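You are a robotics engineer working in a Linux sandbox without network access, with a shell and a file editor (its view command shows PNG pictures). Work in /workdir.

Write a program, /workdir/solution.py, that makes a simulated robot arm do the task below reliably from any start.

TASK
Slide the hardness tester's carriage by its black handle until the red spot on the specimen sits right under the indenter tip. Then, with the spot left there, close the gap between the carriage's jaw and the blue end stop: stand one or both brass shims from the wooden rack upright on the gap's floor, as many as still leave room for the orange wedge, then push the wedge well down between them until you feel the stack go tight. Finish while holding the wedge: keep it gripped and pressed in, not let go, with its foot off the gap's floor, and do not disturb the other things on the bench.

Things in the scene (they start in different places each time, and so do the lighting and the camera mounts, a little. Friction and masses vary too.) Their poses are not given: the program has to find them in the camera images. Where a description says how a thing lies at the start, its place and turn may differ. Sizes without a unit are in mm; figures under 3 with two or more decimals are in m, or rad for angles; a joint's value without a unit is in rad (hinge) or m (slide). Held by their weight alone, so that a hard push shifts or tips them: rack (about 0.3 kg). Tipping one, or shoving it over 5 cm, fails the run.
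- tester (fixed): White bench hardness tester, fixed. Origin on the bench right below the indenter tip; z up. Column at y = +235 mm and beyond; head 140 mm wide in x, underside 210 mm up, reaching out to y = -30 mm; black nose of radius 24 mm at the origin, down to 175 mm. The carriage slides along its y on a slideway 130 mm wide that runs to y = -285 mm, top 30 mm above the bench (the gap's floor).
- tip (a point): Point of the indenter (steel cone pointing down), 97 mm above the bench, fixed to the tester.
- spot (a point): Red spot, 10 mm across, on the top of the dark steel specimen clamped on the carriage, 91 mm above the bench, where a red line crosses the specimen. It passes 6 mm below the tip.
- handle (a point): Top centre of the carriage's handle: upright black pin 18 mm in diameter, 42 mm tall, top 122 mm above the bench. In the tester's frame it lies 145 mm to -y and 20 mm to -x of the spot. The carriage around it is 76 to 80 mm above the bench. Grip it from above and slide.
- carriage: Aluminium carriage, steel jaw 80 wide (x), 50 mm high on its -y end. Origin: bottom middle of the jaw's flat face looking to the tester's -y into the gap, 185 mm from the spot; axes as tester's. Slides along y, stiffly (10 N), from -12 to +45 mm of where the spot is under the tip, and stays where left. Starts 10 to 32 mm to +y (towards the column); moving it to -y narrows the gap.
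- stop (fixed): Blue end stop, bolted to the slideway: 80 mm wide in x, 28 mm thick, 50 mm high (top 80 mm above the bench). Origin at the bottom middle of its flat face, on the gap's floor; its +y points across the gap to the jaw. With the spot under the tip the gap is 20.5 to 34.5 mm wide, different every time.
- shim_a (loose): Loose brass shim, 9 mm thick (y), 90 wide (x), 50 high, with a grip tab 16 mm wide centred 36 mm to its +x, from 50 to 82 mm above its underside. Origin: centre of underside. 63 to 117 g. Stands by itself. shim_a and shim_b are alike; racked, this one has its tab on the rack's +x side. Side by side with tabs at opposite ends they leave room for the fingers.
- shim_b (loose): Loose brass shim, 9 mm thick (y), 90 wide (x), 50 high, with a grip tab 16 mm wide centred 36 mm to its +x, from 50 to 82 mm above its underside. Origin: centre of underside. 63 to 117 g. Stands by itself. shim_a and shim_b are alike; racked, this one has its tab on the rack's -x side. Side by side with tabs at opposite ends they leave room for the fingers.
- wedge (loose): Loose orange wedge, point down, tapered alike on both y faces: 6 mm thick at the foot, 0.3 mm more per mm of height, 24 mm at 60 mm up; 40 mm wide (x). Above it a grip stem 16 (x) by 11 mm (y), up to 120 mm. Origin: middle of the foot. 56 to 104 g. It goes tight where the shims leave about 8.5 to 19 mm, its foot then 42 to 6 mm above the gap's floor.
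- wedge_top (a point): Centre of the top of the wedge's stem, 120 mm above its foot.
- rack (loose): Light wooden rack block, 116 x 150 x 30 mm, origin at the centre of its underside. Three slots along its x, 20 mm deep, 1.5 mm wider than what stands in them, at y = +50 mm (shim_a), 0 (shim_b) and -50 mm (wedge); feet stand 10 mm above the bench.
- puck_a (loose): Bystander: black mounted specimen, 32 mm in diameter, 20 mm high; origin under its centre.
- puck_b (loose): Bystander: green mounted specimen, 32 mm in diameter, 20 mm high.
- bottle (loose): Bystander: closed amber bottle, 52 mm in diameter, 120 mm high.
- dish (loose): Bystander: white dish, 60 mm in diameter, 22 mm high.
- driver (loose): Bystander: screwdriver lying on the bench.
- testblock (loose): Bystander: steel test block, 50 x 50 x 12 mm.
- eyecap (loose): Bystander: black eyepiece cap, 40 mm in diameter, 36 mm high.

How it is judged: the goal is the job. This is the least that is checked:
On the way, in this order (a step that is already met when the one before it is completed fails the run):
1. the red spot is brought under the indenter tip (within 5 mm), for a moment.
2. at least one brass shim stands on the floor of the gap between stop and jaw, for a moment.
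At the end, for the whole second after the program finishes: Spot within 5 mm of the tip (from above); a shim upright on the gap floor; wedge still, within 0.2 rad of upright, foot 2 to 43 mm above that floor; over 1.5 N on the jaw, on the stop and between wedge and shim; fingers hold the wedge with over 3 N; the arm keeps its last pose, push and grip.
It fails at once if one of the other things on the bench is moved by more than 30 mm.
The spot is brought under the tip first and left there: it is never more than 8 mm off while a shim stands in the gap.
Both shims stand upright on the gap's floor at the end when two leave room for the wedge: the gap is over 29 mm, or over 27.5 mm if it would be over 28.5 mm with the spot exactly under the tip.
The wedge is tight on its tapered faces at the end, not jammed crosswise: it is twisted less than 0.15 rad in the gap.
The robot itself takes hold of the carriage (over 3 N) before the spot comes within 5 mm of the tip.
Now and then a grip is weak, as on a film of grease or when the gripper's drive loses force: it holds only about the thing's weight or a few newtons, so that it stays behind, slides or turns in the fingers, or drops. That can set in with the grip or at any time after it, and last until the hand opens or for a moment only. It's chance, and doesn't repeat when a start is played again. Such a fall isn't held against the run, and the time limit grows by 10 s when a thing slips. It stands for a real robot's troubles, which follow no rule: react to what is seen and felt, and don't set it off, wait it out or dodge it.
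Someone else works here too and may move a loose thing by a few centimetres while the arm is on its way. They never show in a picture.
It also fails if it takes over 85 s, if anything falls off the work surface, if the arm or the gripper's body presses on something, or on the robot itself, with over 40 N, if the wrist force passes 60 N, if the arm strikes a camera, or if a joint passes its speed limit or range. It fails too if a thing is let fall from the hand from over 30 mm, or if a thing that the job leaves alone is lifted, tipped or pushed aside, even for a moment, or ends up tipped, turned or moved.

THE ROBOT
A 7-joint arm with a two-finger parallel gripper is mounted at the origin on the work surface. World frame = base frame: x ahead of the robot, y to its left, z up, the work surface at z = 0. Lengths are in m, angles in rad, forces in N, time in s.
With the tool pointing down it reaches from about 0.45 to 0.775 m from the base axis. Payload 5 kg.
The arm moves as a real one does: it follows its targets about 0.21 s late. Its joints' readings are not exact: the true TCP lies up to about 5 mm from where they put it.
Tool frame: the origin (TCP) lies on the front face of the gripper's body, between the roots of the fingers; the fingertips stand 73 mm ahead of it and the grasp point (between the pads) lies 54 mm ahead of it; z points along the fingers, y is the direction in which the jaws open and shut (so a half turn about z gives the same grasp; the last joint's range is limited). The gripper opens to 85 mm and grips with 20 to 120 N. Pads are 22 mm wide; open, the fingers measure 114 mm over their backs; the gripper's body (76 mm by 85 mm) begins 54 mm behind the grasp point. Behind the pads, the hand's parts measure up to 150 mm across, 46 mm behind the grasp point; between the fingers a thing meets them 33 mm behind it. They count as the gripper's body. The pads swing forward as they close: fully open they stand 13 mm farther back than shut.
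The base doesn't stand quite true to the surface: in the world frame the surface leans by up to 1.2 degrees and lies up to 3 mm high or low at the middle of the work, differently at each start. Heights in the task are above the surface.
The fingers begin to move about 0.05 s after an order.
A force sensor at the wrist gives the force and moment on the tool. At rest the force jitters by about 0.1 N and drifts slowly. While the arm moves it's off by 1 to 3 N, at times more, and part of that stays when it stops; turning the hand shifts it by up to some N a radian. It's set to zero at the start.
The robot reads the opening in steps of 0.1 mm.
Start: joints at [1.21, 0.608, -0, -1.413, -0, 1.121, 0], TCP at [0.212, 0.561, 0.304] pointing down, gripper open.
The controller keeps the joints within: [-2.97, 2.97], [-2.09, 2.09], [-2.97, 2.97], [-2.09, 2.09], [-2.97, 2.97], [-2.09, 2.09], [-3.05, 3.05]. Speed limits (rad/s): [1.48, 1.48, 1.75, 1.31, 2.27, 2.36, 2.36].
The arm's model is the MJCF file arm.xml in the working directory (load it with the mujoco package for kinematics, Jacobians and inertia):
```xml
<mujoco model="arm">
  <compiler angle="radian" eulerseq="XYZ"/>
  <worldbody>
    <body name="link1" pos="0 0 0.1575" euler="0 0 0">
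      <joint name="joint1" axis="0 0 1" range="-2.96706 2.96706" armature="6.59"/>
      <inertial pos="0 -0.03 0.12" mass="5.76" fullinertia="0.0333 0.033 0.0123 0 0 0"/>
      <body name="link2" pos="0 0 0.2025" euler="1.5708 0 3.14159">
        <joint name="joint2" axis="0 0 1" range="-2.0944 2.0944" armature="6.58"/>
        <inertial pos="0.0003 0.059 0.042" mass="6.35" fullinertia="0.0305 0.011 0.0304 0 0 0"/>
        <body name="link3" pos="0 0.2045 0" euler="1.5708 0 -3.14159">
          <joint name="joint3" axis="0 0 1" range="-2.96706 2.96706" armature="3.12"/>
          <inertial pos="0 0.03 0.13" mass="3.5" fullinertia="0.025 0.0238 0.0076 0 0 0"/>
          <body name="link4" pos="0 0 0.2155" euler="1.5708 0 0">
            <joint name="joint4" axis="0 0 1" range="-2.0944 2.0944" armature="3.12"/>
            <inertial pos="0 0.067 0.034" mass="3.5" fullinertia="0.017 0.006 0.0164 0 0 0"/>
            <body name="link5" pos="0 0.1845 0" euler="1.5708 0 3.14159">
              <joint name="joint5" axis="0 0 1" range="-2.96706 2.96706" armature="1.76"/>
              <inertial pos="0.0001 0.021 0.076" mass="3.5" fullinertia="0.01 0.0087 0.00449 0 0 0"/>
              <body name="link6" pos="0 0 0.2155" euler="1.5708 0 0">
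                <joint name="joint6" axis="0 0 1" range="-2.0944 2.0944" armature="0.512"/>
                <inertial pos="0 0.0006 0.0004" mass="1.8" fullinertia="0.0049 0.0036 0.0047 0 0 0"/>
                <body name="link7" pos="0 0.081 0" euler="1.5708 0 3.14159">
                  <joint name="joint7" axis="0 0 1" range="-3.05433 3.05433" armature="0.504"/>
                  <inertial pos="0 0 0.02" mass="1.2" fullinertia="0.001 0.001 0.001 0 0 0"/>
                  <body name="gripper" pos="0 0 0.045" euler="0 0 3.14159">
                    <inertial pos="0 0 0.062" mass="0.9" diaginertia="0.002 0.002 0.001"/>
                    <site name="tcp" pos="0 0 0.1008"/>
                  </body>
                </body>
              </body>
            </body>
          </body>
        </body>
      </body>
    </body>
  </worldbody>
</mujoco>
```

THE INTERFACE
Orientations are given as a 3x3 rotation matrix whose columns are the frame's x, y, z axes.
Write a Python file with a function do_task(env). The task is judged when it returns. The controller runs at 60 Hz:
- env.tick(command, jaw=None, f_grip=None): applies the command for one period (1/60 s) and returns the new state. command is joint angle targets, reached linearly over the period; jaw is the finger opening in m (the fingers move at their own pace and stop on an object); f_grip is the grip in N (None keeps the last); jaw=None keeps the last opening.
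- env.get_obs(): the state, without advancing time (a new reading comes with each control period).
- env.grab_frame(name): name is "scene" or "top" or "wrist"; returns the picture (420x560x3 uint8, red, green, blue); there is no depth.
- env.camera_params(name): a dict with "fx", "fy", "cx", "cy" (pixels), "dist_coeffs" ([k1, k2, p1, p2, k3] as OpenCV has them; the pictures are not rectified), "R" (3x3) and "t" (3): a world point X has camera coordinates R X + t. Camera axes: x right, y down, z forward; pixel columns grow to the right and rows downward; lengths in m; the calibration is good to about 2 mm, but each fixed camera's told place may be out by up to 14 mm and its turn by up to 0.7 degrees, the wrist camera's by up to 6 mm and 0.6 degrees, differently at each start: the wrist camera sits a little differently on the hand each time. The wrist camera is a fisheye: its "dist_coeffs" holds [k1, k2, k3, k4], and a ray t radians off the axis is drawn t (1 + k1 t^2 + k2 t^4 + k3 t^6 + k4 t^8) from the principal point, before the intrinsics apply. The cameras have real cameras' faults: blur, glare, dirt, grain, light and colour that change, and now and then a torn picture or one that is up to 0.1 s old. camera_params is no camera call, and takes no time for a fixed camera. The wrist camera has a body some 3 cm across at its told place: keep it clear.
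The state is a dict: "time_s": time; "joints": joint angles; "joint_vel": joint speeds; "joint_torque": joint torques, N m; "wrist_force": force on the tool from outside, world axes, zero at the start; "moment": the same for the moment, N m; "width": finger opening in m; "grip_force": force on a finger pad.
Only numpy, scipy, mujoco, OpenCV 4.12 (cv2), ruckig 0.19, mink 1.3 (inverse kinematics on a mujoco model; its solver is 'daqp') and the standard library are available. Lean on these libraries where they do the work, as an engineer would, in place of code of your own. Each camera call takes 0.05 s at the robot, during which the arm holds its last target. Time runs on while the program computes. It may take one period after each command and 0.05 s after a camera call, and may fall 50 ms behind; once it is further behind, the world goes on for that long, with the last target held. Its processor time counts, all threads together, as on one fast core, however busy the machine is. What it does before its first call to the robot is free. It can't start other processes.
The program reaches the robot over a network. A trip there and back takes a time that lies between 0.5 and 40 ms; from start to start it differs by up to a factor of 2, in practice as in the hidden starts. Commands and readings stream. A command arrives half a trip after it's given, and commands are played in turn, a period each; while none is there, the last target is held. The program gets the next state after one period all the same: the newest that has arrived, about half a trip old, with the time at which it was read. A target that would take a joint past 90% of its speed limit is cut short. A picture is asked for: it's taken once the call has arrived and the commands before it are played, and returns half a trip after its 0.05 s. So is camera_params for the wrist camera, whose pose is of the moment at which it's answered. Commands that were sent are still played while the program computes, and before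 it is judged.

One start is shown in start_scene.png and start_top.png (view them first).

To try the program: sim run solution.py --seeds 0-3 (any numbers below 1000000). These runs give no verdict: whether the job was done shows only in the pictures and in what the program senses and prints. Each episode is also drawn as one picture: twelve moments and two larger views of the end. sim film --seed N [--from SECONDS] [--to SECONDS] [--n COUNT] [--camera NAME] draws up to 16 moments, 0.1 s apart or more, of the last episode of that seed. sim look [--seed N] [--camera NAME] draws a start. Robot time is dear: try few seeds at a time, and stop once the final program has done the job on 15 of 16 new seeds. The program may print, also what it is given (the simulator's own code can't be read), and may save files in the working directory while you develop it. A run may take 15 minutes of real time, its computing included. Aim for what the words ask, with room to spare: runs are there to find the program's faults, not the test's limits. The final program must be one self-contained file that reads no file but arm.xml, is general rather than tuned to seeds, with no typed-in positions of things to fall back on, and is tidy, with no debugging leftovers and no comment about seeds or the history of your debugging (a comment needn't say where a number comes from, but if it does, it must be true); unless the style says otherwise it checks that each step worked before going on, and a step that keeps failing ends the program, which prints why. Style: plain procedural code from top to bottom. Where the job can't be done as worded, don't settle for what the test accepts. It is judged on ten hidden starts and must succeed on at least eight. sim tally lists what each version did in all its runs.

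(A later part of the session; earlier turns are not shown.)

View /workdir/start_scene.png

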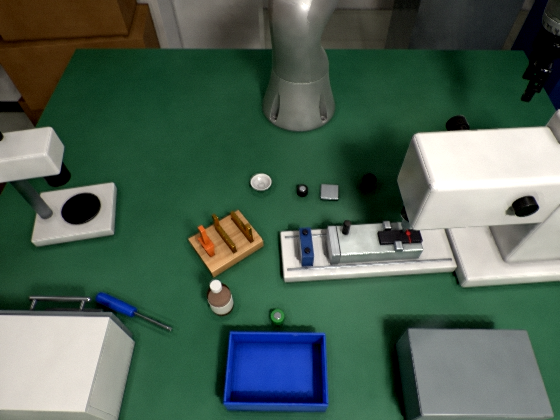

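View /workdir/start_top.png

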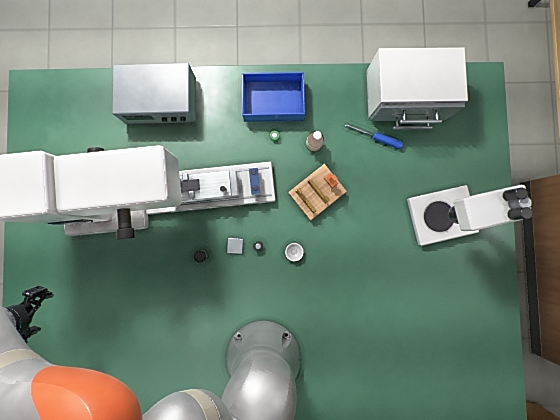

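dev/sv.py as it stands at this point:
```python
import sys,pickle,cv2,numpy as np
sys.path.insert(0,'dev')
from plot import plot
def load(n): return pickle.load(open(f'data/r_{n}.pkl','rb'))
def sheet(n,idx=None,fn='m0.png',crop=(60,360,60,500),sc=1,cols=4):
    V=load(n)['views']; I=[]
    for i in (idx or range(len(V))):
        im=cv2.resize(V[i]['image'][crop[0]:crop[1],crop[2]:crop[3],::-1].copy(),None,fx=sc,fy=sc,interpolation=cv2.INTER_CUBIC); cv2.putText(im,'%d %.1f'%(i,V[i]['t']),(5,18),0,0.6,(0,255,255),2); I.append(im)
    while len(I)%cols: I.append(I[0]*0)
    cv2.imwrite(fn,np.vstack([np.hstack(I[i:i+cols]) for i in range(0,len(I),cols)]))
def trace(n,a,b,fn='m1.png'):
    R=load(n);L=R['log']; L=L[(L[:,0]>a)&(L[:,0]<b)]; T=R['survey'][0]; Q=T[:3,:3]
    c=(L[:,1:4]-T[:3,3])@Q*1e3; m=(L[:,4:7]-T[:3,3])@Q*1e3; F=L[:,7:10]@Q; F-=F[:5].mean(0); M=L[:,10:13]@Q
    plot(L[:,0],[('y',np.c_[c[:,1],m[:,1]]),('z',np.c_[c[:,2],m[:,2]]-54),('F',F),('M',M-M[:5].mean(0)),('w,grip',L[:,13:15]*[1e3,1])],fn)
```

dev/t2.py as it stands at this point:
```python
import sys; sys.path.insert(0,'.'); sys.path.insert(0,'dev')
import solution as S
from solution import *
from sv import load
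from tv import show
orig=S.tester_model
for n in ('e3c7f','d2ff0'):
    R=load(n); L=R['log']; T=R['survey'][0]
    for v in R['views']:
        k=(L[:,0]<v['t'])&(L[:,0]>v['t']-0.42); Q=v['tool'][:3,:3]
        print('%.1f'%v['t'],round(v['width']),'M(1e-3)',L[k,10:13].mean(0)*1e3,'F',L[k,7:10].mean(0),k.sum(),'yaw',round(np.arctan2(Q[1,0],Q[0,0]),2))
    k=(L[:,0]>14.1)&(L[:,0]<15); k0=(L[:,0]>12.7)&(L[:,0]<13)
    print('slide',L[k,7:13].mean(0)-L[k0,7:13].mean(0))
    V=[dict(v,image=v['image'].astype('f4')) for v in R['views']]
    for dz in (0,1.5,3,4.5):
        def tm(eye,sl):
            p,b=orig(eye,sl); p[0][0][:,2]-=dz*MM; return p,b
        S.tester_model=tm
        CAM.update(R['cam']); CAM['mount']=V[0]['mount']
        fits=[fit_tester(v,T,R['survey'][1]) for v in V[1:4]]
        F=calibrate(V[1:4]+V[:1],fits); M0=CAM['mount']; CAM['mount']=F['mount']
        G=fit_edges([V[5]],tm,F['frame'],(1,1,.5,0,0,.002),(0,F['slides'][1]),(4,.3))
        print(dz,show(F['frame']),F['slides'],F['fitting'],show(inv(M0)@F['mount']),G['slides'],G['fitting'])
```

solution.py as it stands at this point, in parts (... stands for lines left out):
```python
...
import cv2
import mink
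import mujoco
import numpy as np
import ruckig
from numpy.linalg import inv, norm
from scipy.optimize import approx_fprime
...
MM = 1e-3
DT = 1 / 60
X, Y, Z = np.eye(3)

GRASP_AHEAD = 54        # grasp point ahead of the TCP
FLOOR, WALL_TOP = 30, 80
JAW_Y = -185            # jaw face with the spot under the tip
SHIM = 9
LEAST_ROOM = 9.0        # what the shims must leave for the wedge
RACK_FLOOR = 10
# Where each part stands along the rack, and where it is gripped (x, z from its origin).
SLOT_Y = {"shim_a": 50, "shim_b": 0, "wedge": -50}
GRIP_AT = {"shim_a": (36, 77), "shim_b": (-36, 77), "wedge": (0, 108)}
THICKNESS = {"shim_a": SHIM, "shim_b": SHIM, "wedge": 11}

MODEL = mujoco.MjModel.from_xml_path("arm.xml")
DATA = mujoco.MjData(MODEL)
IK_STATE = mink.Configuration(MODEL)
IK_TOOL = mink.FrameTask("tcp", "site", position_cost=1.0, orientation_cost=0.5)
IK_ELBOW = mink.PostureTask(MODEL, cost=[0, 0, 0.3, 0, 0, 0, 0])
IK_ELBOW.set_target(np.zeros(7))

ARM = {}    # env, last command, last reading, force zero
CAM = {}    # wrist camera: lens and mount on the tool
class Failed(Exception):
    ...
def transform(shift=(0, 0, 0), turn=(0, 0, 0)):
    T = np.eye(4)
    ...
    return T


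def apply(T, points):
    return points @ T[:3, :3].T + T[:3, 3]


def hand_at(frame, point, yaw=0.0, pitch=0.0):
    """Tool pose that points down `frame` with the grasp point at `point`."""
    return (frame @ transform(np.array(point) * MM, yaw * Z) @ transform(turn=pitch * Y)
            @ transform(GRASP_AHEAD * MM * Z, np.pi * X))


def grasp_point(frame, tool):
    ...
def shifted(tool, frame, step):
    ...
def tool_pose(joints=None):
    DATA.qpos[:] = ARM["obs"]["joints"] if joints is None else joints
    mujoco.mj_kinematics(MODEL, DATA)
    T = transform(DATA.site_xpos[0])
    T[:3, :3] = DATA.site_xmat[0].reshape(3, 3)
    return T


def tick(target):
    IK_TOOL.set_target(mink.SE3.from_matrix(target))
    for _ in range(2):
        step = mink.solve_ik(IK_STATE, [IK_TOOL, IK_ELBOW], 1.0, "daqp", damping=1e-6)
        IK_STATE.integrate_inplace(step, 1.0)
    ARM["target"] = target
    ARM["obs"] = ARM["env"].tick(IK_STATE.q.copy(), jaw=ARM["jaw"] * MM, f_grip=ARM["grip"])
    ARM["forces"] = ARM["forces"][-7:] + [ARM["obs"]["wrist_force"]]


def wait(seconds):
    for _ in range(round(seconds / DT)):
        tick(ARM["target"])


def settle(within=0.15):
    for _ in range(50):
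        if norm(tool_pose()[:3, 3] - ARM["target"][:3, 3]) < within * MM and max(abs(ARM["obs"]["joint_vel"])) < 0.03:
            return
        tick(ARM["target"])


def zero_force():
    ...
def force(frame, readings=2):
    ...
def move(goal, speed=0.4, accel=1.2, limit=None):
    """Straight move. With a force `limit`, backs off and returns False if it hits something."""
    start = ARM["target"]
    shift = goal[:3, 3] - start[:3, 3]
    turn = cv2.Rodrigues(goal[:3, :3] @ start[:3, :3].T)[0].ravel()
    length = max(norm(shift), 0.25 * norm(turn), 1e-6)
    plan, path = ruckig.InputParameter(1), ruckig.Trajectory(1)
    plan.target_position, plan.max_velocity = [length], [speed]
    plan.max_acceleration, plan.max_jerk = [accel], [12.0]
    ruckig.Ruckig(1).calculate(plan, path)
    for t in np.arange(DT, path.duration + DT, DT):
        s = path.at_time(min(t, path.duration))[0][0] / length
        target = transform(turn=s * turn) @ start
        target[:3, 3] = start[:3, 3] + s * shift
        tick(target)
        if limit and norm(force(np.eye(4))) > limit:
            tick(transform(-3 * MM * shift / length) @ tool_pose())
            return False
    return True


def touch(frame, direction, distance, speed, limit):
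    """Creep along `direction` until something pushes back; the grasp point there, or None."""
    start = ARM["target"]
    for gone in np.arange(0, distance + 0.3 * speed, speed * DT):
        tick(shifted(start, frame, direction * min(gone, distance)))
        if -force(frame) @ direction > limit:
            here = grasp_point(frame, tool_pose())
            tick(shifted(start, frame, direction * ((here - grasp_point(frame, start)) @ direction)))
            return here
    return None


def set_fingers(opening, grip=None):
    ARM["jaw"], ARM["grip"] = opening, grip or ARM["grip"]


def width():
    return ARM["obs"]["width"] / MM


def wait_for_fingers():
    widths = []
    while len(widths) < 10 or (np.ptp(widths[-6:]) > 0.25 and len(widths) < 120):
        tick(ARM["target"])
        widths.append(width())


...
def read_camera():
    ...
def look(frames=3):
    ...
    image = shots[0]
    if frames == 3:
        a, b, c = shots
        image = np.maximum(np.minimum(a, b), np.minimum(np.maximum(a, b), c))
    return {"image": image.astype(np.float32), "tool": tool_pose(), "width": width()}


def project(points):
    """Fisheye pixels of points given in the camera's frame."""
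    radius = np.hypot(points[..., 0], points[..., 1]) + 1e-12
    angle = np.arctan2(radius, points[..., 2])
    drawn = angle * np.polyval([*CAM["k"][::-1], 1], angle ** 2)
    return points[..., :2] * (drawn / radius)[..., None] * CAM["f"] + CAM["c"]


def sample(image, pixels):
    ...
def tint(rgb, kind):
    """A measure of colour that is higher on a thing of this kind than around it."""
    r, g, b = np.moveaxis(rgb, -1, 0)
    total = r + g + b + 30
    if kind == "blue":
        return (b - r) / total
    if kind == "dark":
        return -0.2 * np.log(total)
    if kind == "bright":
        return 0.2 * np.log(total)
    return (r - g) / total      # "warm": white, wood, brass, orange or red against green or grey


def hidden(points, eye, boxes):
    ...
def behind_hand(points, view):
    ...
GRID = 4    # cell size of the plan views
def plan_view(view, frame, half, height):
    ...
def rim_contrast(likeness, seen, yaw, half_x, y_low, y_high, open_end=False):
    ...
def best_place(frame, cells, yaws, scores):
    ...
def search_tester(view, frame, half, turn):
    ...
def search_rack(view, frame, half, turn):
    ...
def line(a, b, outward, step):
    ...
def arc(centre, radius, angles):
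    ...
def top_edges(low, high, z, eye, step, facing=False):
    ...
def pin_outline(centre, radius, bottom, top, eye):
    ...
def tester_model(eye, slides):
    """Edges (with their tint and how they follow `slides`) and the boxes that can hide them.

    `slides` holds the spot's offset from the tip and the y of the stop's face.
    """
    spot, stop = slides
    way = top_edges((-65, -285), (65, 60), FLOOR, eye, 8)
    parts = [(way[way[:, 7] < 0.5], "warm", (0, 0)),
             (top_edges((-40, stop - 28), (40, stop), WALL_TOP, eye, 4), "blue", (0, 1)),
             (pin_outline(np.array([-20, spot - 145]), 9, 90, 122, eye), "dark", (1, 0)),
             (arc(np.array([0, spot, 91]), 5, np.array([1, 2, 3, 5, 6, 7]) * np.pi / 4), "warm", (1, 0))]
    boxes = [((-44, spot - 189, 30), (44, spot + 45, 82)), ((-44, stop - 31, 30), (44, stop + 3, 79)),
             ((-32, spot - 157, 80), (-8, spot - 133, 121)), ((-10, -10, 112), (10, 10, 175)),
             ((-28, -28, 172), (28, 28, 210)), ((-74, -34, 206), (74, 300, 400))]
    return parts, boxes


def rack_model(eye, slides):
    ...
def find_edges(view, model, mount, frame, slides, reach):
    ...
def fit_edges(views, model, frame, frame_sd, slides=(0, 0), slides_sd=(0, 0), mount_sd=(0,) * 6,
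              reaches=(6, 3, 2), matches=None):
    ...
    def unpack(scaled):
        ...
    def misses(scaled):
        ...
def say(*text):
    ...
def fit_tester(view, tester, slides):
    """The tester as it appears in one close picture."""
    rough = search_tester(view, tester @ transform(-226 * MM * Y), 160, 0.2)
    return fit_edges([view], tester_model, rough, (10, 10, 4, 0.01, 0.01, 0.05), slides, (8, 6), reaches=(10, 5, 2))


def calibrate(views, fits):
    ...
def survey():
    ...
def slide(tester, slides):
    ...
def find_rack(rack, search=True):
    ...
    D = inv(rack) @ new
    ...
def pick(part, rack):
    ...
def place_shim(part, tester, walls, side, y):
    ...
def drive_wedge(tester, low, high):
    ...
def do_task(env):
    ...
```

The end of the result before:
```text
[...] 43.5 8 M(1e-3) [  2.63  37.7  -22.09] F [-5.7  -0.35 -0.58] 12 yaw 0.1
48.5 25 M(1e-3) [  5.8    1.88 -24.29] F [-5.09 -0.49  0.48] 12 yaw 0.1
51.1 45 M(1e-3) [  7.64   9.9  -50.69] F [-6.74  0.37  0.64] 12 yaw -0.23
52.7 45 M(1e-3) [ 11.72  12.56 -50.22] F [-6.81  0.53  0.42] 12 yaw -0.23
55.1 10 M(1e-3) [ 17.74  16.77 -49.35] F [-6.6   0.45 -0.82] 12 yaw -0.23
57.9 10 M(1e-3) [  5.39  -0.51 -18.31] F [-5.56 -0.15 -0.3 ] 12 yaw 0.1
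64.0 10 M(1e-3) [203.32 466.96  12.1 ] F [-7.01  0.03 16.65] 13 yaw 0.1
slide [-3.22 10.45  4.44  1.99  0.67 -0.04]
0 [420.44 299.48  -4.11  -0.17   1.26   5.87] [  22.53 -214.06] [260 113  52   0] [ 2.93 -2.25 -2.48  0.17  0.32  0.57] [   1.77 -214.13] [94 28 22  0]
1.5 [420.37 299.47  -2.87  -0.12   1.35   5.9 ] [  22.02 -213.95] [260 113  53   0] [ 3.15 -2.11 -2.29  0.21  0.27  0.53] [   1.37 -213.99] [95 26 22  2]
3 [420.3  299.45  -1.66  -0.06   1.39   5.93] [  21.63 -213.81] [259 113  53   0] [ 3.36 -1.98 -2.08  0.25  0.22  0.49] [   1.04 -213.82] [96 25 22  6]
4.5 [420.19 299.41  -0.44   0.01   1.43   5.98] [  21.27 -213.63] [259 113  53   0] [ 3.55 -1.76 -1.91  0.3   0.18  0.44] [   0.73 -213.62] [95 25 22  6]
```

```bash
cd /workdir; python - <<'E'
import sys; sys.path.insert(0,'dev')
from sv import *
np.set_printoptions(precision=2,suppress=True)
for n in ('e3c7f','d2ff0'):
    L=load(n)['log']; q=L[:,15:22]; print(q.min(0),q.max(0)); v=abs(q[6:]-q[:-6])/(L[6:,0]-L[:-6,0])[:,None]/[1.48,1.48,1.75,1.31,2.27,2.36,2.36]
    print(v.max(0),L[v.argmax(0),0],'q4 near limit at',np.unique(L[q[:,3]<-2.06,0].round()))
sheet('d2ff0',[8,9,13,14,18,19],'a.png',(130,330,200,310),2.6,6); sheet('e3c7f',[8,9,10,13,14,15],'b.png',(130,330,200,310),2.6,6)
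cv2.imwrite('m0.png',np.vstack([cv2.imread('a.png'),cv2.imread('b.png')]))
E
```

View /workdir/m0.png

```text
[-0.61  0.   -0.   -2.09 -0.31  0.46 -0.46] [ 1.21  0.73  0.   -1.36  0.02  1.53  2.17]
[0.84 0.44 0.   0.64 0.32 0.34 0.68] [ 2.02  0.62 16.07  4.82 11.82  4.85  7.42] q4 near limit at [ 5.  6.  7. 10. 11. 12. 17. 18. 19.]
[-0.48  0.   -0.   -2.09 -0.27  0.4  -0.23] [ 1.21  0.94  0.   -1.23  0.01  1.53  2.08]
[0.84 0.44 0.   0.76 0.21 0.37 0.7 ] [ 2.02  0.6  13.74 19.34 11.86 11.93  9.95] q4 near limit at [ 5.  6.  7. 10. 11. 12. 18. 19.]
```

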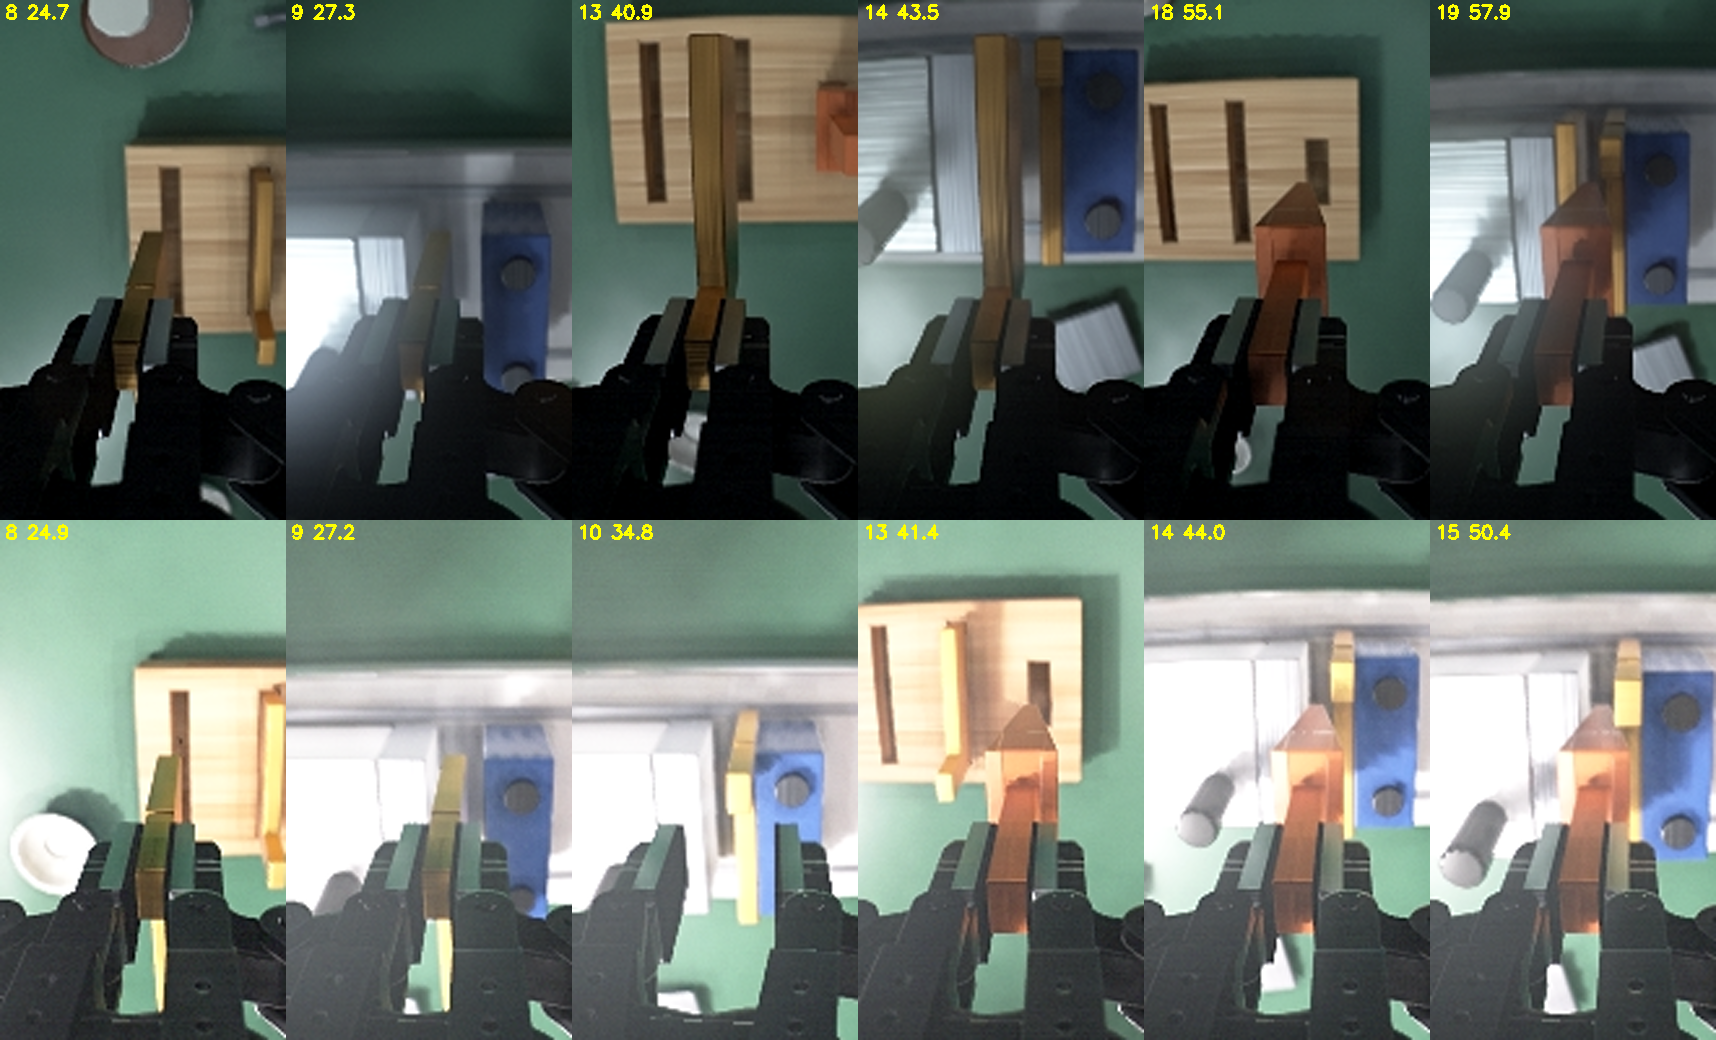

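```bash
cd /workdir; python - <<'E'
s=open('dev/a_head.py').read()
s=s.replace('"wedge": (0, 108)}','"wedge": (0, 98)}')
s=s.replace('''RACK_FLOOR = 10
''','''RACK_FLOOR = 10
CARRY = 138             # height of a carried part's underside
GRIP = 30               # N; light enough that a part slips before it overloads the wrist
LEAD = 0.1              # s of the arm's lag that the commands make up for
SENSOR_BEHIND = 146     # wrist sensor behind the TCP
''')
s=s.replace('''DATA = mujoco''','''MODEL.jnt_range[:] *= 0.992
DATA = mujoco''')
s=s.replace('''def hand_at(frame, point, yaw=0.0, pitch=0.0):''','''def hand_at(frame, point, yaw=0.0, roll=0.0):''').replace("transform(turn=pitch * Y)","transform(turn=roll * X)")
a=s.index('def tick'); b=s.index('def wait(')
s=s[:a]+'''def tick(target):
    before = IK_STATE.q.copy()
    IK_TOOL.set_target(mink.SE3.from_matrix(target))
    for _ in range(2):
        step = mink.solve_ik(IK_STATE, [IK_TOOL, IK_ELBOW], 1.0, "daqp", damping=1e-6)
        IK_STATE.integrate_inplace(step, 1.0)
    command = np.clip(IK_STATE.q + LEAD * (IK_STATE.q - before) / DT, *MODEL.jnt_range.T)
    obs = ARM["env"].tick(command, jaw=ARM["jaw"] * MM, f_grip=ARM["grip"])
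    ARM.update(target=target, obs=obs, loads=ARM["loads"][-11:] + [[obs["wrist_force"], obs["moment"]]])


'''+s[b:]
a=s.index('def settle'); b=s.index('def move')
s=s[:a]+'''def settle():
    for _ in range(40):
        tick(ARM["target"])
        if norm(tool_pose()[:3, 3] - tool_pose(IK_STATE.q)[:3, 3]) < 0.15 * MM and max(abs(ARM["obs"]["joint_vel"])) < 0.03:
            return


def zero_load():
    settle()
    wait(0.1)
    ARM["zero"] = np.mean(ARM["loads"][-6:], axis=0)


def load(frame, readings=2):
    """Force and moment on the tool since the last zeroing, in the axes of `frame`."""
    return (np.mean(ARM["loads"][-readings:], axis=0) - ARM["zero"]) @ frame[:3, :3]


def push(frame, readings=2):
    """The force on the tool; its y part comes from the moment, which is far less noisy."""
    force, moment = load(frame, readings)
    return np.array([force[0], moment[0] / ((SENSOR_BEHIND + 100) * MM), force[2]])


'''+s[b:]
s=s.replace("norm(force(np.eye(4))) > limit","norm(load(np.eye(4))[0]) > limit").replace("-force(frame) @ direction","-push(frame) @ direction")
s=s.replace('''            tick(transform(-3 * MM * shift / length) @ tool_pose())
''','''            tick(transform(-1 * MM * shift / length) @ tool_pose())
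            settle()
''')
s=s.replace('''    start = ARM["target"]
    for gone''','''    zero_load()
    start = ARM["target"]
    for gone''')
s=s.replace('''def set_fingers(opening, grip=None):
    ARM["jaw"], ARM["grip"] = opening, grip or ARM["grip"]


''','')
s=s.replace('''def wait_for_fingers():
    widths = []''','''def fingers(opening):
    """Open or close the fingers and wait until they stop."""
    ARM["jaw"] = opening
    widths = []''')
s=s.replace("len(widths) < 10 or","len(widths) < 14 or")
s+='''
def holding(thickness):
    return -4 < width() - thickness < 2

'''
open('dev/a_head.py','w').write(s)

s=open('dev/b_vis.py').read()
s=s.replace("way = top_edges((-65, -285), (65, 60), FLOOR, eye, 8)","way = top_edges((-65, -285), (65, 60), FLOOR - 3, eye, 8)   # rounded edges: the outline lies lower")
a=s.index('def look'); b=s.index('def project')
s=s[:a]+'''def look():
    """A still wrist picture; the median of three frames drops grain and torn ones."""
    settle()
    wait(0.05)
    a, b, c = (ARM["env"].grab_frame("wrist") for _ in range(3))
    image = np.maximum(np.minimum(a, b), np.minimum(np.maximum(a, b), c))
    ARM["obs"] = ARM["env"].get_obs()
    return {"image": image.astype(np.float32), "tool": tool_pose(), "width": width()}


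'''+s[b:]
s=s.replace('''    if kind == "dark":''','''    if kind == "yellow":
        return ((r + g) / 2 - b - np.maximum(g - r, 0)) / total
    if kind == "dark":''')
s+='''
# ---------------------------------------------------------------- shims and wedge in the picture

def tint_at(view, frame, points, kind):
    """Tint of the picture where it shows these points (a 2-D array of them) of `frame`."""
    pixels = project(apply(inv(view["tool"] @ CAM["mount"]) @ frame, points * MM))
    return tint(sample(view["image"], pixels), kind)


def wedge_slide(view):
    """How far the wedge has slid out of the fingers, from where the top of its stem is seen."""
    slides = np.arange(-16, 44, 0.5)
    top = GRASP_AHEAD - (120 - GRIP_AT["wedge"][1])
    points = np.stack(np.meshgrid([-8], [-2, 0, 2], top + slides, indexing="ij"), -1)[0]
    orange = np.clip(tint_at(view, view["tool"], points, "warm").mean(0), 0, 0.08)
    return slides[np.argmax(np.cumsum(0.04 - orange))]


def find_shim(view, part, tester, low, high):
    """Where (x, y) the shim stands upright between `low` and `high` in the gap, or None."""
    side = np.sign(GRIP_AT[part][0])
    along = np.linspace(-41, 23, 9)
    top = [(x, y, 50) for x in along for y in (-3, 3)] + [(x, y, 82) for x in (32, 40) for y in (-2, 2)]
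    ends = [(x, 0, z) for x, z in ((-43, 50), (42, 82))]
    past_ends = [(x, 0, z) for x, z in ((-48, 50), (47, 82))]
    beside = [(x, y, 50) for x in along for y in (-7, 7)]
    places = np.array([(x, y, FLOOR) for x in range(-50, 51) for y in np.arange(low + 3.5, high - 3.5, 0.5)])
    top, ends, past_ends, beside = (
        np.clip(tint_at(view, tester, places[:, None] + np.array(points) * [side, 1, 1], "yellow") / 0.06, 0, 1).mean(1)
        for points in (top, ends, past_ends, beside))
    best = np.argmax(top - 0.5 * beside + 0.5 * (ends - past_ends))
    DEBUG("shim seen", places[best], top[best], beside[best], ends[best], past_ends[best])
    return places[best, :2] if top[best] > 0.6 else None

'''
open('dev/b_vis.py','w').write(s)
E
cat > dev/c_task.py <<'E'

# ---------------------------------------------------------------- finding the tester and the rack

def say(text):
    print(f"[{ARM['obs']['time_s']:5.1f} s] {text}")


def fits_well(fit, part, least):
    return fit["fitting"][part] >= max(least, 0.5 * fit["sought"][part])


def fit_tester(view, tester, slides):
    """The tester as it appears in one close picture."""
    rough = search_tester(view, tester @ transform(-226 * MM * Y), 160, 0.2)
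    return fit_edges([view], tester_model, rough, (10, 10, 4, 0.01, 0.01, 0.05), slides, (8, 6), reaches=(10, 5, 2))


def calibrate(views, fits):
    """Fit the tester and the camera's mount together to pictures taken with the hand turned differently."""
    return fit_edges(views, tester_model, fits[0]["frame"], (10, 10, 8, 0.02, 0.02, 0.05), fits[0]["slides"], (8, 6),
                     (5, 5, 5, 0.008, 0.008, 0.008), reaches=(3, 3, 2), matches=[fit["matches"][0] for fit in fits])


def survey():
    """Returns the tester's frame, its slides (spot offset, stop face) and a rough rack frame."""
    world = np.eye(4)
    move(hand_at(world, (190, 470, 470), yaw=1.0), speed=0.5, accel=1.5)     # up and over the tester's head
    move(hand_at(world, (450, 0, 440)), speed=0.45, accel=1.5)
    for vantage in ((470, -50, 340), (540, -20, 380), (430, -100, 380)):
        move(hand_at(world, vantage))
        overview = look()
        middle = transform((0.55, -0.08, 0))
        tester, slides = search_tester(overview, middle, 300, 0.7), (21, -212.5)
        rack = search_rack(overview, middle, 340, 1.5)
        views, fits = [], []
        for point, yaw, roll in (((-35, -205, 175), 0, 0), ((20, -165, 175), -1.9, 0), ((-35, -170, 170), 0, 0.35)):
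            move(hand_at(tester, point, yaw, roll))
            views.append(look())
            fits.append(fit_tester(views[-1], tester, slides))
            DEBUG("view", fits[-1]["frame"][:3, 3], fits[-1]["slides"], fits[-1]["fitting"], fits[-1]["sought"])
            tester, slides = fits[0]["frame"], fits[0]["slides"]
            if not (fits_well(fits[0], WAY, 25) and fits_well(fits[0], STOP, 10)):
                break
        else:
            fit = calibrate(views, fits)
            DEBUG("tester", fit["frame"][:3, 3], fit["frame"][:3, 2], fit["slides"], fit["fitting"], fit["sought"], (inv(CAM["mount"]) @ fit["mount"])[:3, 3] / MM)
            if fits_well(fit, WAY, 80) and fits_well(fit, STOP, 30) and fit["fitting"][HANDLE] >= 10:
                tester, CAM["mount"] = fit["frame"], fit["mount"]
                rack = inv(tester) @ rack
                rack = tester @ transform(rack[:3, 3] * (X + Y), np.arctan2(rack[1, 0], rack[0, 0]) * Z)
                return tester, fit["slides"], rack
        say("the tester was not seen clearly; looking again")
    raise Failed("the tester could not be located")


def find_rack(rack):
    """Where the rack is now, seen from where the hand is, or None."""
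    view = look()
    fit = fit_edges([view], rack_model, search_rack(view, rack, 180, 0.42), (5, 5, 1.5, 0, 0, 0.05))
    D = inv(rack) @ fit["frame"]; DEBUG("rack", D[:3, 3] / MM, round(np.degrees(D[1, 0]), 2), fit["fitting"][:2], fit["sought"][:2])
    return fit["frame"] if fit["fitting"].sum() >= max(15, 0.6 * fit["sought"].sum()) else None


# ---------------------------------------------------------------- the carriage

def look_at_gap(tester, y):
    """Picture from above the gap; also notes what the wrist reads there with an empty hand."""
    move(hand_at(tester, (-35, y + 16, 180)))
    view = look()
    zero_load()
    ARM["empty"] = ARM["zero"]
    return view


def slide_carriage(tester, slides):
    """Bring the spot under the tip. Returns the y of the gap's walls: stop, jaw."""
    spot, stop = slides
    for _ in range(3):
        ARM["jaw"] = 40
        move(hand_at(tester, (-20, spot - 145, 150)))
        zero_load()
        if not move(hand_at(tester, (-20, spot - 145, 112)), speed=0.08, limit=10):
            raise Failed("the hand met something on its way down to the handle")
        settle()
        fingers(0)
        DEBUG("handle", width(), load(tester), ARM["obs"]["grip_force"])
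        if holding(18):
            give = 0.9 * np.sign(spot)      # the arm and fingers yield under the carriage's drag
            move(hand_at(tester, (-20, -145 - give, 112)), speed=0.035, accel=0.2, limit=35)
            wait(0.35)
            DEBUG("slid", load(tester), ARM["obs"]["grip_force"], width())
            spot = grasp_point(tester, tool_pose())[1] + 145
        fingers(40)
        move(shifted(ARM["target"], tester, 35 * Z))
        view = look_at_gap(tester, -205)
        fit = fit_edges([view], tester_model, tester, (1, 1, 0.5, 0, 0, 0.002), (spot, stop), (6, 0.3), reaches=(10, 4, 2))
        DEBUG("after", fit["slides"], fit["fitting"], fit["sought"], (inv(tester) @ fit["frame"])[:3, 3] / MM)
        spot = fit["slides"][0]
        if fit["fitting"][HANDLE] + fit["fitting"][SPOT] >= 5 and abs(spot) < 1.5:
            say(f"spot under the tip, {spot:+.1f} mm off")
            return [stop, JAW_Y + spot]
        say(f"spot seems {spot:+.1f} mm off; sliding again")
    raise Failed("the spot could not be brought under the tip")


# ---------------------------------------------------------------- taking a part from the rack

def reach_into_rack(part, rack):
    """Lower the open hand around the part, following the rack if it has moved. Returns the rack's frame."""
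    x, z = GRIP_AT[part]
    ARM["jaw"] = 45
    for _ in range(4):
        move(hand_at(rack, (x, SLOT_Y[part], 175)))
        seen = find_rack(rack)
        if seen is None:
            move(hand_at(rack, (-60, 0, 260)))
            rack = search_rack(look(), rack, 260, 0.9)
            continue
        rack = seen
        move(hand_at(rack, (x, SLOT_Y[part], 160)))
        move(hand_at(rack, (x, SLOT_Y[part], RACK_FLOOR + PART_TOP[part] + 24)))
        seen = find_rack(rack)
        if seen is not None and norm(seen[:3, 3] - rack[:3, 3]) < 4 * MM:
            rack = seen
            zero_load()
            if move(hand_at(rack, (x, SLOT_Y[part], RACK_FLOOR + z)), speed=0.06, limit=8):
                return rack
        move(hand_at(rack, (x, SLOT_Y[part], 175)))
        rack = rack if seen is None else seen
    raise Failed(f"could not get the fingers around {part} in the rack")


def hangs_level(part, frame):
    """A shim that is level in the fingers pulls on them off centre; one that has turned hardly does."""
    moment = -np.sign(GRIP_AT[part][0]) * load(frame, 8)[1, 1]
    DEBUG("moment", round(moment, 4), load(frame, 8)[0], ARM["obs"]["grip_force"], width())
    return moment > 0.012


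def take(part, rack):
    """Lift the part out of the rack. Returns whether it came, and the rack's frame."""
    x, z = GRIP_AT[part]
    rack = reach_into_rack(part, rack)
    seated = ARM["target"]
    for attempt in range(4):
        zero_load()
        fingers(0)
        DEBUG(part, width(), load(rack)[0], ARM["obs"]["grip_force"])
        if not holding(THICKNESS[part]):
            fingers(45)
            break
        move(shifted(seated, rack, 12 * Z), speed=0.06, accel=0.5)       # the foot is still in its slot
        if part == "wedge":
            slid = wedge_slide(look()); DEBUG("slid", slid)
            follows = slid < 4
        else:
            settle()
            wait(0.2)
            follows = hangs_level(part, rack)
        if holding(THICKNESS[part]) and (follows and ARM["obs"]["grip_force"] > GRIP / 2 or attempt == 3):
            move(hand_at(rack, (x, SLOT_Y[part], CARRY + z)), accel=0.9)
            return True, rack
        say(f"{part} slipped as it was lifted; gripping it again")
        touch(rack, -Z, 11, 12, 3)
        fingers(30)
        move(seated, speed=0.05)
    move(hand_at(rack, (x, SLOT_Y[part], 175)))
    return False, rack


# ---------------------------------------------------------------- shims

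def roll_down(part, tester, y):
    """Set down a shim that has turned in the fingers: drag its low corner on the floor until it is level."""
    x, z = GRIP_AT[part]
    side, reach = np.sign(x), abs(x) + 45
    radius, level = np.hypot(reach, z), np.arctan2(reach, z)
    start = x - side * 1.15 * (reach - radius * np.sin(0.17))
    move(hand_at(tester, (start, y, FLOOR + radius + 20)))
    hit = touch(tester, -Z, 22, 14, 2)
    longer = 0 if hit is None else max(hit[2] - FLOOR - radius * np.cos(0.17), 0)
    DEBUG("roll", hit, longer)
    for angle in np.arange(0.17, level, 0.25 * DT):
        tick(hand_at(tester, (x - side * 1.15 * (reach - radius * np.sin(angle)), y,
                              FLOOR + radius * np.cos(angle) + 2 + longer * (level - angle) / (level - 0.17))))
        if push(tester)[2] > 20:
            break
    tick(tool_pose())
    DEBUG("rolled", angle, push(tester))


def lower_shim(part, tester, y):
    """Bring the held shim down into the gap, to just over the floor."""
    x, z = GRIP_AT[part]
    move(hand_at(tester, (x, y, CARRY + z)), accel=0.9)
    move(hand_at(tester, (x, y, WALL_TOP + 6 + z)))
    settle()
    wait(0.25)
    ARM["zero"] = ARM["empty"]
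    level = hangs_level(part, tester)
    zero_load()
    if not holding(SHIM):
        return
    if level and move(hand_at(tester, (x, y, FLOOR + 3 + z)), speed=0.06, accel=0.4, limit=5):
        settle()
        if push(tester)[2] < 2:
            return
    say(f"{part} has turned in the fingers; rolling it down onto the floor")
    move(hand_at(tester, (x, y, WALL_TOP + 6 + z)))
    roll_down(part, tester, y)


def seat_shim(part, tester, walls, wall, measure):
    """Set the held shim on the floor against wall 0 (stop) or 1 (jaw), correcting `walls` by touch."""
    x = GRIP_AT[part][0]
    height = grasp_point(tester, ARM["target"])[2]
    for w in (1 - wall, wall) if measure else (wall,):
        towards = 2 * w - 1
        move(hand_at(tester, (x, walls[w] - towards * (SHIM / 2 + 2), height)), speed=0.06)
        hit = touch(tester, towards * Y, 5, 4, 0.8)
        DEBUG("wall", w, walls[w], hit if hit is None else hit[1] + towards * SHIM / 2)
        if hit is not None and holding(SHIM):
            walls[w] = hit[1] + towards * (SHIM / 2 - 0.1)
    move(hand_at(tester, (x, walls[wall] - towards * (SHIM / 2 + 0.15), height)))
    hit = touch(tester, -Z, 6, 5, 1.5)
    DEBUG("floor", hit if hit is None else hit[2] - GRIP_AT[part][1])
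    wait(0.1)


def stand_shim(part, tester, rack, walls, wall):
    """Stand the shim in the gap against a wall. Returns whether it stands there, and the rack's frame."""
    x, z = GRIP_AT[part]
    low = walls[0] + SHIM * wall
    taken, rack = take(part, rack)
    if not taken:
        return False, rack
    lower_shim(part, tester, (low + walls[1]) / 2)
    for _ in range(3):
        if holding(SHIM):
            close_call = wall == 0 and abs(walls[1] - walls[0] - 2 * SHIM - LEAST_ROOM) < 2
            seat_shim(part, tester, walls, wall, close_call)
        else:
            say(f"{part} is no longer in the fingers")
        fingers(28)
        move(shifted(ARM["target"], tester, 30 * Z))
        wanted = walls[wall] - (2 * wall - 1) * SHIM / 2
        place = find_shim(look_at_gap(tester, wanted), part, tester, low, walls[1])
        if place is None:
            break
        if abs(place[0]) < 6 and abs(place[1] - wanted) < 2:
            say(f"{part} stands in the gap")
            return True, rack
        say(f"{part} stands out of place; setting it again")
        move(hand_at(tester, (place[0] + x, place[1], FLOOR + z + 35)))
        zero_load()
        move(hand_at(tester, (place[0] + x, place[1], FLOOR + z)), speed=0.04, limit=8)
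        fingers(0)
        move(shifted(ARM["target"], tester, 3 * Z))
    return False, rack


# ---------------------------------------------------------------- wedge

def press_wedge(tester, y, foot, above_foot, tight):
    """Push the wedge down, yielding sideways, until it resists. Returns its y and its foot's height."""
    resisted = 0
    while foot > max(tight - 10, 3) and resisted < 3 and holding(THICKNESS["wedge"]):
        force = push(tester)
        if force[2] > (2.5 if foot > 46 else 7):
            break
        step = (22 if tight + 9 < foot < 47 else 6) * DT
        resisted = resisted + step if force[2] > 3 else 0
        foot -= step
        y += np.clip(0.5 * force[1], -3, 3) * DT
        tick(hand_at(tester, (0, y, FLOOR + foot + above_foot)))
    return y, foot


def drive_wedge(tester, low, high):
    """Push the held wedge into the slot between `low` and `high` until the stack is tight."""
    z = GRIP_AT["wedge"][1]
    middle, tight = (low + high) / 2, 50 - (high - low - 6) / 0.3
    move(hand_at(tester, (0, middle, CARRY + z)), accel=0.9)
    move(hand_at(tester, (0, middle, WALL_TOP + 25 + z)))
    slid = wedge_slide(look())
    DEBUG("hover slid", slid, "expect", tight, width())
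    for offset in (0, 1.5, -1.5, 3, -3):
        if not holding(THICKNESS["wedge"]):
            raise Failed("the wedge fell out of the fingers")
        move(hand_at(tester, (0, middle + offset, WALL_TOP + 3 + z + slid)), speed=0.1)
        zero_load()
        y, foot = press_wedge(tester, middle + offset, 53, z + slid, tight)
        if foot < 46:
            break
        say("the wedge's foot landed on an edge; trying beside it")
        move(shifted(ARM["target"], tester, 5 * Z))
    else:
        raise Failed("the wedge did not find the slot")
    for _ in range(3):
        slid = wedge_slide(look())
        wait(0.2)
        force = push(tester, 8)
        foot = grasp_point(tester, tool_pose())[2] - FLOOR - z - slid
        DEBUG("wedge", round(foot, 1), "slid", slid, "dy", round(y - middle, 2), force, ARM["obs"]["grip_force"])
        if holding(THICKNESS["wedge"]) and force[2] > 5 and slid > -5 and ARM["obs"]["grip_force"] > GRIP / 2:
            if not 3 < foot < 43:
                raise Failed(f"the wedge stopped with its foot {foot:.0f} mm above the floor")
            say(f"wedge tight under {force[2]:.0f} N, foot {foot:.0f} mm above the floor")
            return
        say("the wedge is not pressed in firmly; gripping it again")
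        tight = min(foot, tight + 3) if holding(THICKNESS["wedge"]) else tight
        fingers(40)
        move(hand_at(tester, (0, y, FLOOR + tight + z)), speed=0.05)
        zero_load()
        fingers(0)
        if not holding(THICKNESS["wedge"]):
            raise Failed("the wedge is not in the slot")
        tick(shifted(ARM["target"], tester, 0.5 * Z))
        wait(0.2)
        y, foot = press_wedge(tester, y, tight + 0.5, z, tight)
    raise Failed("the stack did not go tight")


# ---------------------------------------------------------------- the job

def do_job():
    read_camera()
    tester, slides, rack = survey()
    walls = slide_carriage(tester, slides)

    placed = 0
    for part in ("shim_a", "shim_b"):
        if placed and walls[1] - walls[0] - 2 * SHIM < LEAST_ROOM:
            break
        stands, rack = stand_shim(part, tester, rack, walls, placed)
        placed += stands
    gap = walls[1] - walls[0]
    if gap - (placed + 1) * SHIM >= LEAST_ROOM and placed < 2:
        raise Failed(f"a shim was lost, and {placed} will not do for a gap of {gap:.1f} mm")
    say(f"gap {gap:.1f} mm, {placed} shim(s)")

    taken, rack = take("wedge", rack)
    if not taken:
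        raise Failed("the wedge could not be taken from the rack")
    drive_wedge(tester, walls[0] + SHIM, walls[1] - SHIM * (placed - 1))


def do_task(env):
    obs = env.get_obs()
    ARM.update(env=env, obs=obs, jaw=85, grip=GRIP, loads=[])
    ARM["target"] = tool_pose()
    IK_STATE.update(obs["joints"])
    try:
        do_job()
    except Failed as reason:
        say(f"giving up: {reason}")
E
python - <<'E'
s=open('/workdir/dev/a_head.py').read()
s=s.replace('THICKNESS = {','PART_TOP = {"shim_a": 82, "shim_b": 82, "wedge": 120}\nWAY, STOP, HANDLE, SPOT = range(4)      # parts of the tester\'s edge model\nTHICKNESS = {')
open('/workdir/dev/a_head.py','w').write(s)
E
cat >> dev/z_rec.py <<'E'
def DEBUG(*a): print('      .%5.1f'%ARM['obs']['time_s'],*[round(x,2) if isinstance(x,float) and abs(x)>0.1 else str(x).replace('\n','') for x in a])
E
cat > dev/mk.sh <<'E'
cd /workdir; cat dev/a_head.py dev/b_vis.py dev/c_task.py dev/z_rec.py > dev/run.py
cat dev/a_head.py dev/b_vis.py dev/c_task.py | grep -vE '^\s*(D = .*; )?DEBUG\(' | sed -E 's/; DEBUG\(.*$//' > solution.py
E
sh dev/mk.sh; python -c "import solution"; time sim run dev/run.py --seeds 2-5
```

```text
seed 2: ran (26.71 s, 0.17 s of it while the program computed)
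  peaks (forces smoothed over 0.04 s; joint_speed as a share of its limit): {'wrist_N': 11.09, 'joint_speed': 0.89}
  printed:
    id e89f6
          .  5.4 view [ 0.588  0.269 -0.003] [  15.527 -209.703] [53 41 18  0] [72 41 22  3]
          .  7.5 view [ 0.595  0.275 -0.002] [  15.08  -210.095] [63 26  9  0] [63 28  9  0]
          .  9.6 view [ 0.588  0.27  -0.003] [  15.442 -209.862] [43 41 13  0] [67 41 22  3]
          .  9.6 tester [0.593 0.27  0.002] [ 0.004 -0.012  1.   ] [  15.616 -209.454] [161 126  43   1] [204 128  56   6] [-1.012 -3.838 -4.777]
          . 11.8 handle 16.94 [[-0.944  1.461  3.345] [ 0.302  0.187  0.021]] 29.21
          . 12.8 slid [[-0.978 10.043  0.72 ] [ 2.027  0.233  0.01 ]] 29.23 16.94
          . 14.8 after [   0.173 -209.433] [52 23 18  6] [69 23 22  6] [-0.085 -0.169  0.067]
    [ 14.8 s] spot under the tip, +0.2 mm off
          . 16.3 rack [ 5.393 -1.431  0.553] 1.45 [29 18] [29 18]
          . 17.6 rack [7.109 0.299 0.089] -0.03 [23  1] [23 18]
          . 18.7 rack [0.129 0.007 0.212] -0.0 [29 18] [29 18]
          . 20.0 rack [ 6.99   0.285 -0.063] -0.04 [23  1] [23 18]
          . 21.1 rack [ 0.008 -0.011  0.139] 0.02 [29 18] [29 18]
          . 22.4 rack [ 7.106  0.296 -0.172] -0.05 [23  1] [23 18]
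          . 23.5 rack [ 0.017 -0.006  0.054] -0.0 [29 18] [29 18]
          . 24.8 rack [ 7.114  0.308 -0.209] -0.04 [23  1] [23 18]
    [ 25.4 s] giving up: could not get the fingers around shim_a in the rack
    end 25.3833
seed 3: ran (75.23 s, 0.19 s of it while the program computed)
  peaks (forces smoothed over 0.04 s; joint_speed as a share of its limit): {'wrist_N': 16.34, 'joint_speed': 0.89}
  printed:
    id b4d84
          .  5.5 view [ 0.418  0.332 -0.002] [  25.052 -213.551] [73 40 17  0] [73 41 22  0]
          .  7.6 view [ 0.42   0.332 -0.003] [  25.352 -213.654] [66 43  8  0] [66 46  8  0]
          .  9.8 view [ 0.418  0.333 -0.002] [  24.714 -213.652] [67 40 13  0] [67 40 22  0]
          .  9.8 tester [ 0.419  0.332 -0.002] [-0.013 -0.009  1.   ] [  25.541 -213.425] [207 124  40   0] [207 127  52   0] [-0.036 -0.34  -0.898]
          . 12.2 handle 16.94 [[-1.54   2.584  5.447] [ 0.42   0.311  0.026]] 29.13
          . 13.4 slid [[-5.382 10.255 10.417] [ 1.946  1.104  0.053]] 29.86 16.94
          . 15.5 after [  -0.607 -213.332] [69 23 20  6] [69 23 22  6] [ 0.082 -0.086  0.055]
    [ 15.5 s] spot under the tip, -0.6 mm off
          . 17.3 rack [ 6.999 -7.366  1.452] -0.31 [29 17] [29 18]
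          . 18.7 rack [ 2.748 -0.146  1.011] 0.11 [20 17] [21 18]
          . 20.1 shim_a 8.18 [-0.313  0.684  1.858] 31.45
          . 20.9 moment 0.0335 [-0.084  0.106 -0.81 ] 31.07 8.18
          . 24.0 moment 0.0408 [ 0.234  0.308 -0.448] 31.06 8.18
          . 26.7 wall 1 -185.61 -185.1
          . 28.1 wall 0 -213.42 -213.39
          . 28.5 floor 32.78
          . 30.9 shim seen [  -6.    -208.425   30.   ] 1.0 0.21484086 1.0 0.0
    [ 30.9 s] shim_a stands out of place; setting it again
          . 34.8 wall 1 -185.2 -185.21
          . 36.1 wall 0 -213.29 -213.29
          . 37.1 floor 30.14
          . 39.5 shim seen [   0.    -208.425   30.   ] 1.0 0.20779504 1.0 0.0
    [ 39.5 s] shim_a stands in the gap
          . 41.4 rack [-7.765  0.64  -0.056] -0.11 [79  0] [79  0]
          . 42.8 rack [ 0.512  0.073 -0.041] 0.07 [60  0] [60  0]
          . 44.2 shim_b 8.18 [-0.823  0.914  2.831] 31.9
          . 45.0 moment 0.0234 [ 0.365  0.082 -1.075] 31.35 8.18
          . 48.3 moment 0.0245 [ 0.105  0.067 -1.051] 31.35 8.18
          . 50.3 wall 1 -185.31 -184.76
          . 51.3 floor 33.37
          . 53.3 shim seen [   8.    -190.195   30.   ] 1.0 0.40763536 1.0 0.0
    [ 53.3 s] shim_b stands out of place; setting it again
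          . 56.5 wall 1 -184.86 -183.46
          . 57.5 floor 33.35
          . 59.5 shim seen [   5.    -189.695   30.   ] 1.0 0.43712503 1.0 0.0
    [ 59.5 s] shim_b stands in the gap
    [ 59.5 s] gap 29.6 mm, 2 shim(s)
          . 61.6 rack [ 0.459 -0.111  0.812] -0.08 [43 18] [43 18]
          . 62.6 rack [ 0.478 -0.058  0.856] -0.07 [28 18] [28 18]
          . 64.3 wedge 10.66 [-0.109  0.32   1.106] 31.74
          . 65.2 slid 2.0
          . 68.5 hover slid 1.5 expect 31.21 10.66
          . 73.9 wedge 26.2 slid 2.0 dy 0.31 [-2.141 -0.441 16.914] 33.94
    [ 73.9 s] wedge tight under 17 N, foot 26 mm above the floor
    end 73.9
seed 4: ran (27.85 s, 0.17 s of it while the program computed)
  peaks (forces smoothed over 0.04 s; joint_speed as a share of its limit): {'wrist_N': 11.35, 'joint_speed': 0.89}
  printed:
    id 66857
          .  5.4 view [ 0.524  0.312 -0.006] [  29.01  -213.819] [93 46 18  0] [94 46 22  0]
          .  7.5 view [ 0.526  0.312 -0.007] [  32.761 -213.675] [66 46  3  0] [66 46  4  0]
          .  9.7 view [ 0.525  0.315 -0.006] [  29.057 -213.885] [67 45 15  0] [69 46 22  0]
          .  9.7 tester [ 0.526  0.311 -0.   ] [0.02  0.004 1.   ] [  29.257 -213.864] [225 137  41   0] [229 138  49   0] [-0.566  3.082 -7.121]
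          . 11.9 handle 16.94 [[-0.681  1.558  2.914] [ 0.249  0.17   0.019]] 29.16
          . 13.3 slid [[-3.506 10.24   2.382] [ 2.002  0.699  0.012]] 29.45 16.94
          . 15.3 after [   0.02  -213.805] [94 28 21  6] [94 28 22  6] [ 0.117 -0.307 -0.017]
    [ 15.3 s] spot under the tip, +0.0 mm off
          . 17.2 rack [  2.464 -10.155   1.183] 0.19 [26 18] [26 18]
          . 18.5 rack [5.054 0.218 0.691] 0.05 [21  2] [21 18]
          . 19.6 rack [0.057 0.132 0.617] 0.12 [26 18] [26 18]
          . 20.9 rack [7.036 0.059 0.263] -0.03 [20  4] [21 18]
          . 22.2 rack [-6.955 -0.103  0.129] -0.0 [24 18] [24 18]
          . 23.6 rack [ 6.973  0.113 -0.044] -0.06 [19  4] [21 18]
          . 24.6 rack [0.027 0.038 0.092] 0.05 [26 18] [26 18]
          . 26.0 rack [ 6.846  0.057 -0.053] -0.05 [20  4] [21 18]
    [ 26.5 s] giving up: could not get the fingers around shim_a in the rack
    end 26.525
seed 5: ran (58.2 s, 0.17 s of it while the program computed)
  peaks (forces smoothed over 0.04 s; joint_speed as a share of its limit): {'wrist_N': 21.79, 'joint_speed': 0.89}
  printed:
    id d9aa7
          .  5.4 view [ 0.499  0.288 -0.003] [  10.702 -214.59 ] [89 45 22  2] [94 46 22  3]
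          .  7.5 view [ 0.493  0.287 -0.003] [  10.591 -214.614] [61 41 15  0] [70 46 15  0]
          .  9.7 view [ 0.498  0.291 -0.002] [  10.367 -214.679] [66 41 22  5] [66 41 22  6]
          .  9.7 tester [0.495 0.29  0.003] [ 0.006 -0.014  1.   ] [  10.601 -214.565] [213 127  57   6] [228 133  57   9] [-2.006  4.755 -4.395]
          . 12.0 handle 16.94 [[-1.287  0.759  3.933] [ 0.114  0.235 -0.003]] 29.15
          . 12.9 slid [[-1.739  9.925  0.613] [ 2.052  0.293  0.003]] 29.22 16.94
          . 14.9 after [  -0.024 -214.513] [87 25 22  6] [94 28 22  6] [ 0.149 -0.293  0.037]
    [ 14.9 s] spot under the tip, -0.0 mm off
          . 16.6 rack [ 0.025 -2.34   0.595] 1.07 [25 18] [25 18]
          . 18.0 rack [ 3.546 -1.317  0.428] 3.1 [16  7] [19 18]
          . 19.5 shim_a 8.32 [-0.862  1.481  2.675] 30.99
          . 20.7 moment 0.0299 [-0.267  0.522 -2.667] 29.16 8.32
          . 23.7 moment 0.0299 [-0.027 -0.147 -0.721] 29.42 8.32
          . 26.2 wall 0 -214.57 -214.26
          . 26.9 floor 31.59
          . 29.1 shim seen [   1.    -208.065   30.   ] 1.0 0.33907217 1.0 0.12047442
    [ 29.1 s] shim_a stands in the gap
          . 30.9 rack [-3.482  1.454 -0.414] -2.31 [79  0] [79  0]
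          . 32.3 rack [ 0.332  0.222 -0.105] -0.0 [63  0] [63  0]
          . 33.7 shim_b 8.32 [-0.651  0.381  2.63 ] 31.68
          . 34.5 moment 0.0361 [-0.301  0.107 -0.759] 31.23 8.32
          . 37.6 moment 0.0337 [-0.204 -0.315 -0.551] 31.22 8.32
          . 40.2 wall 1 -185.02 -184.73
          . 41.0 floor 31.34
          . 43.0 shim seen [   1.    -188.664   30.   ] 1.0 0.5 1.0 0.18102968
    [ 43.0 s] shim_b stands in the gap
    [ 43.0 s] gap 29.3 mm, 2 shim(s)
          . 45.0 rack [-0.126 -0.277  0.222] 0.0 [45 18] [45 18]
          . 46.0 rack [0.205 0.028 0.103] 0.0 [37 18] [37 18]
          . 47.8 wedge 10.66 [-0.133  0.77   1.377] 31.7
          . 48.6 slid 1.5
          . 51.9 hover slid 1.5 expect 32.22 10.66
          . 56.9 wedge 30.2 slid 1.5 dy -0.14 [-2.164 -1.271 16.054] 33.54
    [ 56.9 s] wedge tight under 16 N, foot 30 mm above the floor
    end 56.8667
seed 2 drawn, picture: /workdir/pics/film_10_2.png
seed 3 drawn, picture: /workdir/pics/film_10_3.png
seed 4 drawn, picture: /workdir/pics/film_10_4.png
seed 5 drawn, picture: /workdir/pics/film_10_5.png
4 run

real	4m0.526s
user	0m0.090s
sys	0m0.033s
```

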